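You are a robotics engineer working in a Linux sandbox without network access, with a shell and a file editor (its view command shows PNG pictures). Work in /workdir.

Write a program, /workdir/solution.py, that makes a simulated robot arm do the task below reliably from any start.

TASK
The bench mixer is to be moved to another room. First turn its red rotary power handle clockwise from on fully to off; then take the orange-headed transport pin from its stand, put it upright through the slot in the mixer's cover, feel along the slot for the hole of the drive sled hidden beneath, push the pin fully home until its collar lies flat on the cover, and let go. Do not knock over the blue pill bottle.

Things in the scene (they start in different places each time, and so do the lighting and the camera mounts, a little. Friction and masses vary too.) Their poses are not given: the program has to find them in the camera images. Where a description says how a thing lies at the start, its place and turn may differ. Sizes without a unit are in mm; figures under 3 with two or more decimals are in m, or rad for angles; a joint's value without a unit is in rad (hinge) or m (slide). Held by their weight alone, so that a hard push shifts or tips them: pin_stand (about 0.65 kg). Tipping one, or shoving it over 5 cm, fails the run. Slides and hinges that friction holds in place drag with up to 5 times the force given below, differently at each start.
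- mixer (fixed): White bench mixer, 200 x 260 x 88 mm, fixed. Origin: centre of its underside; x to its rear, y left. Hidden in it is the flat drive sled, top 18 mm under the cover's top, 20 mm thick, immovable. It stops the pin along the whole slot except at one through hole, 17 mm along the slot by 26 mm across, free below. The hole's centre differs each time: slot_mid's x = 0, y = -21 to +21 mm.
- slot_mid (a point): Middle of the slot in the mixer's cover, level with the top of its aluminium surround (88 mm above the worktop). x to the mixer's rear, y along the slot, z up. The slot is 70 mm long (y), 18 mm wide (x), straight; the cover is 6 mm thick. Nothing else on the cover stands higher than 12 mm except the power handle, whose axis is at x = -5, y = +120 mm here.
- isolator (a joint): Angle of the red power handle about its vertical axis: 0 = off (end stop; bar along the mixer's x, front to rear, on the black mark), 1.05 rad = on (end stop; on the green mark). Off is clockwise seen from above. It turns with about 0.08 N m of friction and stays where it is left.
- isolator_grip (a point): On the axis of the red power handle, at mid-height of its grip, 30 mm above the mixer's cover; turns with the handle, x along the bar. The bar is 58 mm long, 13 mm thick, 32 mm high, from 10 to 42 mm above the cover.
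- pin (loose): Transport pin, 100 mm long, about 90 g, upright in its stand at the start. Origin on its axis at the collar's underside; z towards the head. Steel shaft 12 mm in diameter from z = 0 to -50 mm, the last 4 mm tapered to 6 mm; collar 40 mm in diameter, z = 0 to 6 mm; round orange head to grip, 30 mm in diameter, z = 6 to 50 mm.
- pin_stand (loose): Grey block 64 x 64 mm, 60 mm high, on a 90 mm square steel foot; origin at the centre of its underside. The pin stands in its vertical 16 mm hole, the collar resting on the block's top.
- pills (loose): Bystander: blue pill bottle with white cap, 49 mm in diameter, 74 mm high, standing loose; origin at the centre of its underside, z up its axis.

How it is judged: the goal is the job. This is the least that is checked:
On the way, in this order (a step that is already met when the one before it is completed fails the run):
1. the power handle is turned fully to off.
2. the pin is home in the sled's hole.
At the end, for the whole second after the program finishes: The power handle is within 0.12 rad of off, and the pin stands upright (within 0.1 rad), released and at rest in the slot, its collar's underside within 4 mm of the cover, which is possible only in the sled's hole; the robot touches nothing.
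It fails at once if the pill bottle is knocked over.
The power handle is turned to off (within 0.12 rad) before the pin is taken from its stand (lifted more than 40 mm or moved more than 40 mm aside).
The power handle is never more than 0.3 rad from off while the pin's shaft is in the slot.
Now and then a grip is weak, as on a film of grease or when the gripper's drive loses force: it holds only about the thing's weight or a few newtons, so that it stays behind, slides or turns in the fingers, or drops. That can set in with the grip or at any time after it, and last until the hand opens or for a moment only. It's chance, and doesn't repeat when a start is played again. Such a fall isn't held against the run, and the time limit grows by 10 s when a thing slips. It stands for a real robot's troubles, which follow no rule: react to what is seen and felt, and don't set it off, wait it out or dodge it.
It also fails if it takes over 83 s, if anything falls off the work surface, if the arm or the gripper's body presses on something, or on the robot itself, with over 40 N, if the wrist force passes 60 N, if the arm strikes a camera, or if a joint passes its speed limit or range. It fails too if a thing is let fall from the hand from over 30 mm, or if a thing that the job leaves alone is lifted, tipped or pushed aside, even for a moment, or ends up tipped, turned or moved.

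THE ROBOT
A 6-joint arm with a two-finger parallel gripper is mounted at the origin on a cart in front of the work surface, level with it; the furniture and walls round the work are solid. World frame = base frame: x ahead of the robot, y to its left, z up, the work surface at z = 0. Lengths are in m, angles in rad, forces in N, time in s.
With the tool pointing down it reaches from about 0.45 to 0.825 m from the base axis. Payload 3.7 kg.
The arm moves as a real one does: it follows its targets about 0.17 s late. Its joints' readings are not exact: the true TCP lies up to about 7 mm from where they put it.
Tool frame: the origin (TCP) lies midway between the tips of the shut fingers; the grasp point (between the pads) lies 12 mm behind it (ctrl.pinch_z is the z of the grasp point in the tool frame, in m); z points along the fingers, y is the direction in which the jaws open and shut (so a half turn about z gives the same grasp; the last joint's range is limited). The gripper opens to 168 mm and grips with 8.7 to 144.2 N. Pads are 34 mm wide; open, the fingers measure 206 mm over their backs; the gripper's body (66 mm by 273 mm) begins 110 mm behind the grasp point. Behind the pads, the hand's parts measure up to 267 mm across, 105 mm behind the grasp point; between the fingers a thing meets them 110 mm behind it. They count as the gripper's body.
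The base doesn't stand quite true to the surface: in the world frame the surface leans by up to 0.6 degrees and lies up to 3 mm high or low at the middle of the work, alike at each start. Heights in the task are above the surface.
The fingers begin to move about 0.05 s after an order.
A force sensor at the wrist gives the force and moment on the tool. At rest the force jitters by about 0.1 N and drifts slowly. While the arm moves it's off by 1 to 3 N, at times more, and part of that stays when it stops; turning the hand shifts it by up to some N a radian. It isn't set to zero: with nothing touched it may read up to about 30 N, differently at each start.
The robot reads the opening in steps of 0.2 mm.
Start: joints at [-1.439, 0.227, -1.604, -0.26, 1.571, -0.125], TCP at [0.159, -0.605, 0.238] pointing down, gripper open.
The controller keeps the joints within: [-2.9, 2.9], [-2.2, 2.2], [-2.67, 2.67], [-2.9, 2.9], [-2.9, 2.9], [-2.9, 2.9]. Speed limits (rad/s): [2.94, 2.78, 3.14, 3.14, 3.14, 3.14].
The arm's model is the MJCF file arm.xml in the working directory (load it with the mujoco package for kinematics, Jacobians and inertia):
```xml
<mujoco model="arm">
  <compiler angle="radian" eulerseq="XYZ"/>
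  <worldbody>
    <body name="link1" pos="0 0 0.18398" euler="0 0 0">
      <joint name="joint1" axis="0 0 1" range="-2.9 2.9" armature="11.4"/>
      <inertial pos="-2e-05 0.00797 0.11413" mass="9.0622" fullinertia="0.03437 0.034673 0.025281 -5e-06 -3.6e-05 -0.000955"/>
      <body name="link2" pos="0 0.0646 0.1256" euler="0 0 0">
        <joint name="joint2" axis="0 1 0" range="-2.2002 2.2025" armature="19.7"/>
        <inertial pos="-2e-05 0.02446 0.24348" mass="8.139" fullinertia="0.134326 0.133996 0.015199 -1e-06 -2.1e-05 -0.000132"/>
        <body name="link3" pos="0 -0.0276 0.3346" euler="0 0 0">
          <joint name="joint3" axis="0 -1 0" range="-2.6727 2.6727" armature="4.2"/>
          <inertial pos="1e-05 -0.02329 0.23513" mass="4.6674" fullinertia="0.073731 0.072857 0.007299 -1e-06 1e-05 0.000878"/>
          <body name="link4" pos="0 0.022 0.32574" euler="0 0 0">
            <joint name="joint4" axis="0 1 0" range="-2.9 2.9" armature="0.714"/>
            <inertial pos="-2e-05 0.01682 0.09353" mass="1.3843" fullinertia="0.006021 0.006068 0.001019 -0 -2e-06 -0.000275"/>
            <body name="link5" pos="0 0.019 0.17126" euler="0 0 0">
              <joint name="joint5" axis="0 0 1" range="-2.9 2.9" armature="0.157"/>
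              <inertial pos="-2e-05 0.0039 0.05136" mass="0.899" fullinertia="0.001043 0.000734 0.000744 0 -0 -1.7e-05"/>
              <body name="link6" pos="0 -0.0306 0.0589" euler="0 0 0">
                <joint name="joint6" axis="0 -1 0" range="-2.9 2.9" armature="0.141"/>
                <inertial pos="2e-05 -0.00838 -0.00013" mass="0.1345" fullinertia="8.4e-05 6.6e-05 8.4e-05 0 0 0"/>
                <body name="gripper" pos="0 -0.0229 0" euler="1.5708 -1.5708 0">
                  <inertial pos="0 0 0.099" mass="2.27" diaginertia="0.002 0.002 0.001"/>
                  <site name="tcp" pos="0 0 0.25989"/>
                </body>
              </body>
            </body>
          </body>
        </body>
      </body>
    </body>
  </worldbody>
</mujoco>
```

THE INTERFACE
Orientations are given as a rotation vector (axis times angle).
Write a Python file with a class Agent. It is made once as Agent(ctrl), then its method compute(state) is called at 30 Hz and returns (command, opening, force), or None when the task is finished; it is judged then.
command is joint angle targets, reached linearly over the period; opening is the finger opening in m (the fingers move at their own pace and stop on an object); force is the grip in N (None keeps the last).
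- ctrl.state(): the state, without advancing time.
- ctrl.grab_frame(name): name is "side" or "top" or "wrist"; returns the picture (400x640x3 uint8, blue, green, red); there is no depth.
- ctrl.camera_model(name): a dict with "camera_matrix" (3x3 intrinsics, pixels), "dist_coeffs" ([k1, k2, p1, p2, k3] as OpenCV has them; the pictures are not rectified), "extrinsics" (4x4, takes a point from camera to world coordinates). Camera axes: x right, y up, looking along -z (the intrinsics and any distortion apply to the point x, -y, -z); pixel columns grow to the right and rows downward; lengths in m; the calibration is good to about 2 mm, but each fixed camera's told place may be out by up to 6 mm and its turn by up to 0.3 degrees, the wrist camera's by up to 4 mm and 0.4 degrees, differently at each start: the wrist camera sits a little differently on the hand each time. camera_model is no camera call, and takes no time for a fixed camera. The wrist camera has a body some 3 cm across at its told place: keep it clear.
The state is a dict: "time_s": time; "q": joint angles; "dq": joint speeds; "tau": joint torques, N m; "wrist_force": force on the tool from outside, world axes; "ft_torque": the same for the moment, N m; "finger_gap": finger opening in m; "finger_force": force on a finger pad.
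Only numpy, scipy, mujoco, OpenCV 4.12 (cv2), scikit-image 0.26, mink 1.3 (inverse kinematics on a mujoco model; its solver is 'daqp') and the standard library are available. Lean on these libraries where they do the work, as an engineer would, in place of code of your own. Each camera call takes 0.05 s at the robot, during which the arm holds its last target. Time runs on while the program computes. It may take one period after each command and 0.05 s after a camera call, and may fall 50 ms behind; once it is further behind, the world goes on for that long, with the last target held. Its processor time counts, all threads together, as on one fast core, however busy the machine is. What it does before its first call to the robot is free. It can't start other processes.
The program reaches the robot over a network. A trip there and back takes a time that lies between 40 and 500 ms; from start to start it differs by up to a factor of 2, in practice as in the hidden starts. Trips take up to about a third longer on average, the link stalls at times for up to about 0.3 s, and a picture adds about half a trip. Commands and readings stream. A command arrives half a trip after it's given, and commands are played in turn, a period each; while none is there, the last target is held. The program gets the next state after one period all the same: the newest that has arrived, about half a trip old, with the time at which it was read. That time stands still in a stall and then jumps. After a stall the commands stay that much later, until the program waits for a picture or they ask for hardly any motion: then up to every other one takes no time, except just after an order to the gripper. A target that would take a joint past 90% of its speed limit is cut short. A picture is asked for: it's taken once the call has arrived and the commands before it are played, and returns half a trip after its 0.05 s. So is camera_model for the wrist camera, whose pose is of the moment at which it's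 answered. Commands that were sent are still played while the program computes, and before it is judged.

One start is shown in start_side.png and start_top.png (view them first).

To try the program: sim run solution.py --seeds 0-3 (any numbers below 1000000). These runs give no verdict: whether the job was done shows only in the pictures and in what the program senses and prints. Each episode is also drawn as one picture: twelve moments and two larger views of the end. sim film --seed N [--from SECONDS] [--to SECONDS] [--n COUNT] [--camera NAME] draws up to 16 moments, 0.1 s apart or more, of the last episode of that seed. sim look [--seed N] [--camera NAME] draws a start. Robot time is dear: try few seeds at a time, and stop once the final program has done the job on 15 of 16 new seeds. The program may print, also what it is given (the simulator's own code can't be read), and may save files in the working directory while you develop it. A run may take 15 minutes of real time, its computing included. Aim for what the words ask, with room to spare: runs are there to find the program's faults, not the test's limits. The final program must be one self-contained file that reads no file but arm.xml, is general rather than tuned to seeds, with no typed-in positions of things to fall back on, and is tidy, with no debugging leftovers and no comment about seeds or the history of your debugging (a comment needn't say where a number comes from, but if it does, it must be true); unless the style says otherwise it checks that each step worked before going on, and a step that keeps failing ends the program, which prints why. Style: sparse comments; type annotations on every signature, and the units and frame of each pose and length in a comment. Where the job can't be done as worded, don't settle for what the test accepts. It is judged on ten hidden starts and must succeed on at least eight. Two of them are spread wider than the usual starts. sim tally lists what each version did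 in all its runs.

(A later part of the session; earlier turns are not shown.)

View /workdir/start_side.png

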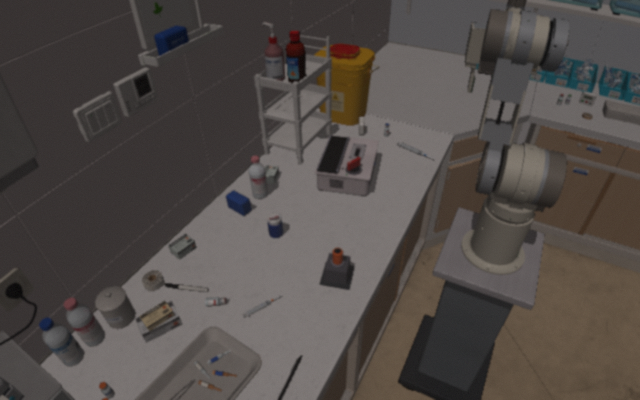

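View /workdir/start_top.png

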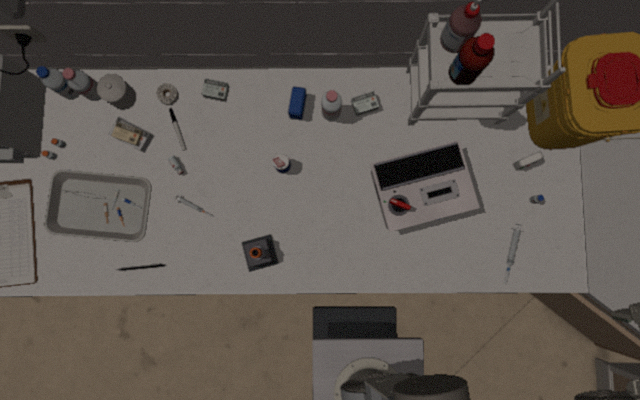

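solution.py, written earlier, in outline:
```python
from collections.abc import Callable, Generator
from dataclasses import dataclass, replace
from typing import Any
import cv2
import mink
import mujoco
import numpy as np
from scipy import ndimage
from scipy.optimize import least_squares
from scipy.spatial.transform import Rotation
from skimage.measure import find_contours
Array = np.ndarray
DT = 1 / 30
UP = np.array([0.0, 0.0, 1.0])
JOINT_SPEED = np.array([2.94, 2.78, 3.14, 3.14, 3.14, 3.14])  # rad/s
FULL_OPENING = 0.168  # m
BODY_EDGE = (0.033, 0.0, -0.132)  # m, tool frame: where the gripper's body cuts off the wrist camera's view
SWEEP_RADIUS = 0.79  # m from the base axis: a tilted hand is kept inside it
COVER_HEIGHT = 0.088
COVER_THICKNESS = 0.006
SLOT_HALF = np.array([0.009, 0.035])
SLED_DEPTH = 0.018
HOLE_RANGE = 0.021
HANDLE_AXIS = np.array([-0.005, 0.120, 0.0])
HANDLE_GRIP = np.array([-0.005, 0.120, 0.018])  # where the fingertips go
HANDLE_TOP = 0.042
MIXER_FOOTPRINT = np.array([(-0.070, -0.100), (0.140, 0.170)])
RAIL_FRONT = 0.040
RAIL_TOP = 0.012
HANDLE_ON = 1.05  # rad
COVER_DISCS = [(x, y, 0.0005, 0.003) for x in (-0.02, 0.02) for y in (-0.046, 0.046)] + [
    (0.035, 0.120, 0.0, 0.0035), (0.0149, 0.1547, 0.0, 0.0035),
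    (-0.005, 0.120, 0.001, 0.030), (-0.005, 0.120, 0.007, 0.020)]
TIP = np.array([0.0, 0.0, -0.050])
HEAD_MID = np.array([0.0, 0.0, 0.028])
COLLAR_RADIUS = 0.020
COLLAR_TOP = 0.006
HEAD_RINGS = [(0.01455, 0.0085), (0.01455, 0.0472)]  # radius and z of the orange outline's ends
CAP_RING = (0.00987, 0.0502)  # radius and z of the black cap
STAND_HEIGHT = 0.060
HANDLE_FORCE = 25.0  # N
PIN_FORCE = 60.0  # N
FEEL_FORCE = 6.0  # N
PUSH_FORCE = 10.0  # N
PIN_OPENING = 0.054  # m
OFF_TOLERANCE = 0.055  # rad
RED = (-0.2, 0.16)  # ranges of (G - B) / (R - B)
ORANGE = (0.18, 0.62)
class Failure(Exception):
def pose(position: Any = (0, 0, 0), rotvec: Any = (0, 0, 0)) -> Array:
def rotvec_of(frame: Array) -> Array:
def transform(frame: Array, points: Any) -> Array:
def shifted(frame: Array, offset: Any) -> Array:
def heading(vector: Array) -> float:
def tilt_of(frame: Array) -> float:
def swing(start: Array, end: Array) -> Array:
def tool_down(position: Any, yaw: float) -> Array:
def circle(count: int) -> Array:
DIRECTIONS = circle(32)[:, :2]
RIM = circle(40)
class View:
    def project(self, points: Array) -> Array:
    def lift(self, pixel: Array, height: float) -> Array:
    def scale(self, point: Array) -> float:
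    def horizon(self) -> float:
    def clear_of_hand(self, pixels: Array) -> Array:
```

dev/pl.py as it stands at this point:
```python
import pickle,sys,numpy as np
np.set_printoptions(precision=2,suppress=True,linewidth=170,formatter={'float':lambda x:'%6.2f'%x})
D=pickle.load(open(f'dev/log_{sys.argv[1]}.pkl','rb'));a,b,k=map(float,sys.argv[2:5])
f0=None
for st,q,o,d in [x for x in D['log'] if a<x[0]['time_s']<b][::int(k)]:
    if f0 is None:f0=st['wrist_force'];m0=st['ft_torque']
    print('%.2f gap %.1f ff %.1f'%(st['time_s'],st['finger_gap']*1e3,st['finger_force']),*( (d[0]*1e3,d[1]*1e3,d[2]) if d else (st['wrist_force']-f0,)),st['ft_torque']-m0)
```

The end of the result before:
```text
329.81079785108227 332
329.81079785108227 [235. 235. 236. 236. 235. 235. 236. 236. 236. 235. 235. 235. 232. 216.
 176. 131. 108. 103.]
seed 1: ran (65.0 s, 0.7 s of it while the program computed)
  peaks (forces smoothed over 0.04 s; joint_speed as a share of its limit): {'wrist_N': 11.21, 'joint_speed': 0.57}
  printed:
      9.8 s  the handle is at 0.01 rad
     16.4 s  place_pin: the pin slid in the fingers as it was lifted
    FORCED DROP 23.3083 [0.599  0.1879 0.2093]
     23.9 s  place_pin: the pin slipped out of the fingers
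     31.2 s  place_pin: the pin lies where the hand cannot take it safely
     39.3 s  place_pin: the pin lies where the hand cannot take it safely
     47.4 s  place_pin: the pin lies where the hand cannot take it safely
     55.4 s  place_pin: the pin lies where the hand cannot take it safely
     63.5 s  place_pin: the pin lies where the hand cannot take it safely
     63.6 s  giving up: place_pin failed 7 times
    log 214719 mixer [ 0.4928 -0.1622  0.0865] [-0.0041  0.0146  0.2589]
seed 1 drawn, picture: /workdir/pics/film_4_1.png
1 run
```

```bash
cd /workdir; cat > dev/sheet.py <<'E'
import pickle,sys,numpy as np,cv2
D=pickle.load(open(f'dev/log_{sys.argv[1]}.pkl','rb'));a,b=map(float,sys.argv[2:4])
ims=[]
for n,f,st,m in D['pics']:
    if a<=st['time_s']<=b: f=f.copy();cv2.putText(f,'%s %.1f'%(n,st['time_s']),(5,20),0,.7,(0,255,255),2);ims.append(f)
ims=ims[:12]
while len(ims)%3:ims.append(ims[0]*0)
cv2.imwrite('dev/m.png',np.vstack([np.hstack(ims[i:i+3]) for i in range(0,len(ims),3)]))
E
python dev/sheet.py 214719 12 32; python dev/pl.py 214719 13.5 16.5 4
```

View /workdir/dev/m.png

```text
13.53 gap 54.0 ff 0.0 [  0.00   0.00   0.00] [  0.00   0.00   0.00]
13.66 gap 54.0 ff 0.0 [  0.73  -0.05   0.40] [  0.00  -0.02   0.00]
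13.79 gap 54.0 ff 0.0 [  0.34  -0.08  -0.58] [  0.01   0.00  -0.00]
13.93 gap 54.0 ff 0.0 [ -0.27   0.40  -0.88] [  0.00  -0.00   0.01]
14.06 gap 54.0 ff 0.0 [ -0.03   0.17  -0.41] [  0.00   0.01  -0.00]
14.19 gap 54.0 ff 0.0 [  0.03   0.13   0.69] [  0.00  -0.01  -0.00]
14.32 gap 40.7 ff 0.0 [ -0.09   0.36   0.36] [  0.01   0.00   0.00]
14.46 gap 29.1 ff 60.0 [ -0.29   0.16   0.29] [ -0.05   0.00  -0.00]
14.59 gap 29.1 ff 44.9 [  0.05  -0.07   0.48] [ -0.09  -0.04  -0.00]
14.72 gap 29.9 ff 4.5 [ -0.64  -0.02  -2.30] [ -0.01   0.04   0.00]
14.86 gap 29.9 ff 4.4 [ -0.17  -0.07   0.53] [ -0.01   0.03  -0.00]
14.99 gap 29.7 ff 4.4 [  0.15   0.02   1.92] [  0.01  -0.02  -0.00]
15.12 gap 29.7 ff 4.4 [ -0.28  -0.22   0.84] [  0.04  -0.03  -0.01]
15.40 gap 29.7 ff 4.4 [  0.12   0.47   0.24] [  0.07  -0.01   0.00]
15.53 gap 29.7 ff 4.4 [ -0.22   0.39   0.25] [  0.07   0.02  -0.01]
15.67 gap 29.3 ff 20.0 [ -1.76  -0.25   4.34] [ -0.08   0.35   0.00]
15.80 gap 42.7 ff 0.0 [ -0.17   0.15  -0.39] [  0.01   0.00  -0.00]
15.93 gap 53.3 ff 0.0 [ -0.56   0.26  -0.04] [  0.00   0.00   0.01]
16.07 gap 58.3 ff 0.0 [ -0.66   0.19  -0.12] [  0.00   0.01  -0.01]
16.20 gap 76.0 ff 0.0 [ -1.30   0.34  -2.39] [ -0.01   0.03  -0.00]
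16.33 gap 79.7 ff 0.0 [  0.01  -0.01   0.21] [ -0.00  -0.00  -0.01]
16.47 gap 79.9 ff 0.0 [ -0.43   0.22   0.50] [  0.00   0.00  -0.01]
```

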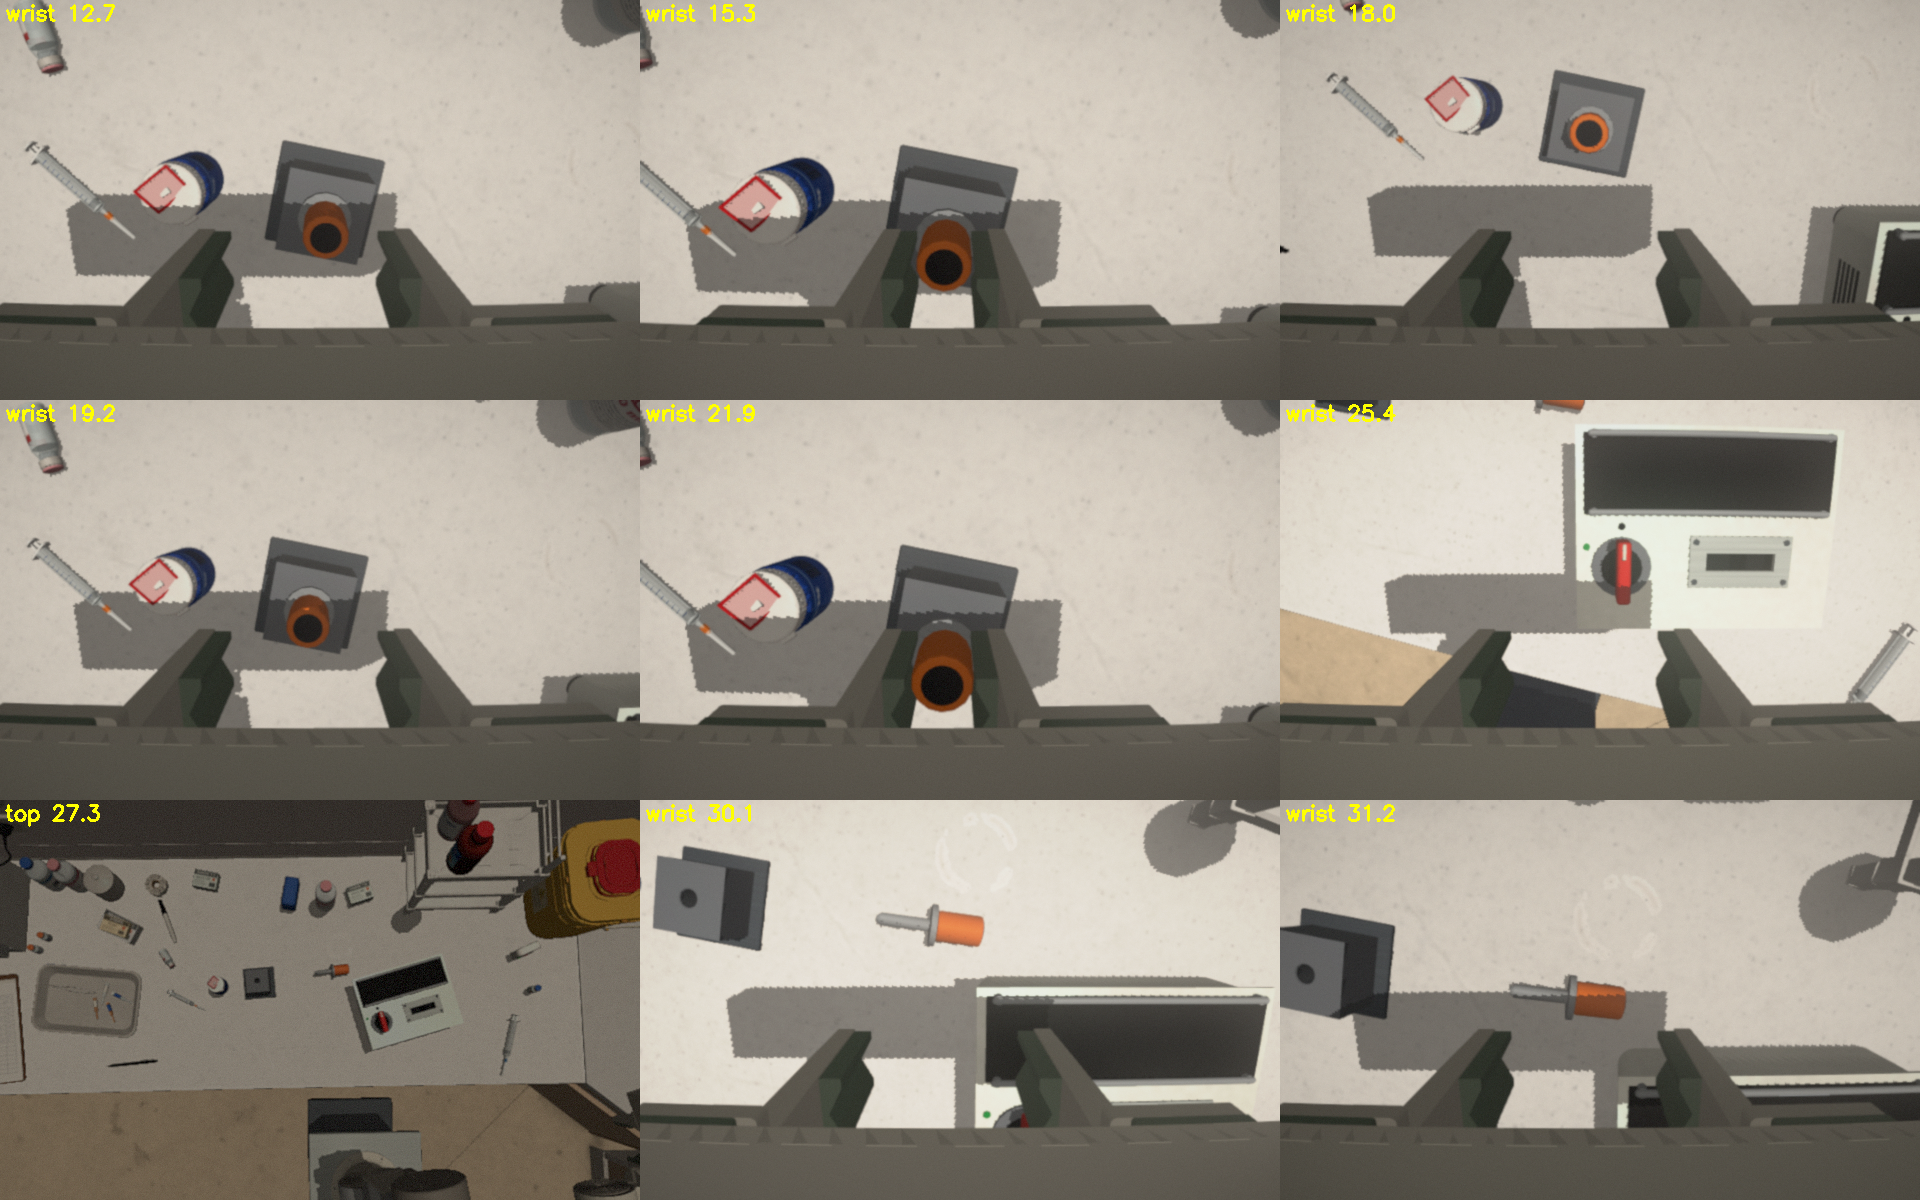

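```bash
cd /workdir; cat > dev/off.py <<'E'
import sys;sys.path.insert(0,'.')
from solution import *
import pickle,time
np.set_printoptions(precision=3,suppress=True,linewidth=170)
def load(i):
    D=pickle.load(open(f'dev/log_{i}.pkl','rb'))
    class C:
        def state(s):return D['log'][0][0]
        def camera_model(s,n):return D['models'][n]
    A=Agent(C());A.mixer=D['mixer'];V={}
    for n,f,st,m in D['pics']:
        T=A.arm.forward(st['q']);V[round(st['time_s'],1)]=make_view(f,D['models'][n],T@m if n=='wrist' else D['models'][n]['extrinsics'],T,st['finger_gap'])
    return A,V,D
def goto(A,T):
    A.arm.q=A.arm.trace(A.arm.target,T,A.arm.q)[-1];A.arm.target=T
E
cat > dev/t3.py <<'E'
from off import *
A,V,D=load(214719)
h=sightings(V[27.3],ORANGE,.02)[0];t=time.time()
pin=locate_pin([V[30.1],V[31.2]],h);print(time.time()-t,pin,tilt_of(pin),A.in_slot(pin))
for m,p in fit_pin([V[30.1],V[31.2]],[pose(h,a*1.3)@pose(-HEAD_MID) for a in circle(6)],.05):print(m,p[:3,2],p[:3,3],shaft_contrast(V[30.1],p),shaft_contrast(V[31.2],p))
goto(A,V[31.2].tool);tilt,lean=tilt_of(pin),heading(pin[:3,2])
for turn in (0,np.pi):
  for share in (.5,.4,.3,.2,.1):
    g=(pose(transform(pin, HEAD_MID) + UP * 0.002, UP * lean) @ pose(rotvec=(0, share * tilt, 0))@ tool_down(-UP * 0.0115, turn))
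    H=hand_points(PIN_OPENING);P=transform(g,H);c=P[:,2]-A.ground(P)
    print(turn,share,c.min(),H[c.argmin()],A.arm.strain(g),np.hypot(*P[:,:2].T).max(),A.choose_yaw(np.linalg.inv(g)@pin,A.mixer))
v=V[25.4]
for u in [(296,24),(565,30),(543,226),(296,226)]:print(transform(np.linalg.inv(A.mixer),v.lift(cv2.undistortPoints(np.array([[u]],float),v.matrix,D['models']['wrist']['dist_coeffs'],P=v.matrix)[0,0],.0865)))
E
python dev/t3.py
```

```text
0.11612129211425781 [[ 0.987 -0.005  0.161  0.61 ]
 [ 0.154  0.328 -0.932  0.081]
 [-0.048  0.945  0.325  0.01 ]
 [ 0.     0.     0.     1.   ]] 1.2401008601935244 [[ 0.994  0.065 -0.087  0.176]
 [-0.104  0.316 -0.943  0.205]
 [-0.034  0.946  0.321 -0.073]
 [ 0.     0.     0.     1.   ]]
0.5937675796365899 [ 0.161 -0.932  0.325] [0.61  0.081 0.01 ] 0.7344732284545898 0.565040647983551
0.5949880149590606 [ 0.167 -0.928  0.334] [0.609 0.081 0.009] 0.6778874397277832 0.6209297776222229
3.4390780098816744 [ 0.877  0.463 -0.129] [0.589 0.042 0.02 ] 0.01430489495396614 0.0035503648687154055
0.30088737930978543 [-0.08   0.966  0.246] [0.616 0.028 0.009] 0.006327992305159569 0.005484439432621002
3.657642406182365 [-0.937  0.349 -0.002] [0.641 0.045 0.019] 0.005033673718571663 0.0034935667645186186
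3.4336162422996335 [-0.871 -0.464  0.159] [0.638 0.068 0.012] 0.024058347567915916 0.015063058584928513
0 0.5 -0.07391458898625386 [ 0.017  0.045 -0.028] 0.6858741094730597 0.7850731839318961 (0.8536111019114111, np.float64(0.8666666666666667))
0 0.4 -0.07104457963892742 [ 0.017  0.045 -0.028] 0.711247891150032 0.7806513353053853 (np.float64(0.8460029403003555), np.float64(0.8666666666666667))
0 0.3 -0.06827317726361823 [ 0.017  0.045 -0.028] 0.7310684294809517 0.7762190178377761 (np.float64(0.848461336504758), np.float64(0.8666666666666667))
0 0.2 -0.06564294728439107 [ 0.017  0.045 -0.028] 0.746107166989294 0.7719883504056418 (np.float64(0.8506139716779283), np.float64(0.8666666666666667))
0 0.1 -0.0631942868862419 [ 0.017  0.045 -0.028] 0.7568682372545539 0.7681569406635901 (0.8821516565549521, np.float64(0.8666666666666667))
3.141592653589793 0.5 -0.07391458898625386 [-0.017 -0.045 -0.028] 0.7612377585774965 0.7850731839318961 (np.float64(0.860473445997285), np.float64(-2.166666666666667))
3.141592653589793 0.4 -0.07104457963892744 [-0.017 -0.045 -0.028] 0.731937024612954 0.7806513353053852 (np.float64(0.864602211000769), np.float64(-2.166666666666667))
3.141592653589793 0.3 -0.06827317726361824 [-0.017 -0.045 -0.028] 0.7310695298635577 0.7762190178377761 (np.float64(0.8683885581080498), np.float64(-2.166666666666667))
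3.141592653589793 0.2 -0.06564294728439107 [-0.017 -0.045 -0.028] 0.7461080918308585 0.7719883504056418 (np.float64(0.8715839438305446), np.float64(-2.166666666666667))
3.141592653589793 0.1 -0.0631942868862419 [-0.017 -0.045 -0.028] 0.7568690210884653 0.76815694066359 (np.float64(0.8739785497359946), np.float64(-2.166666666666667))
[0.129 0.163 0.002]
[ 0.129 -0.095  0.002]
[-0.068 -0.098 -0.001]
[-0.068  0.165 -0.001]
```

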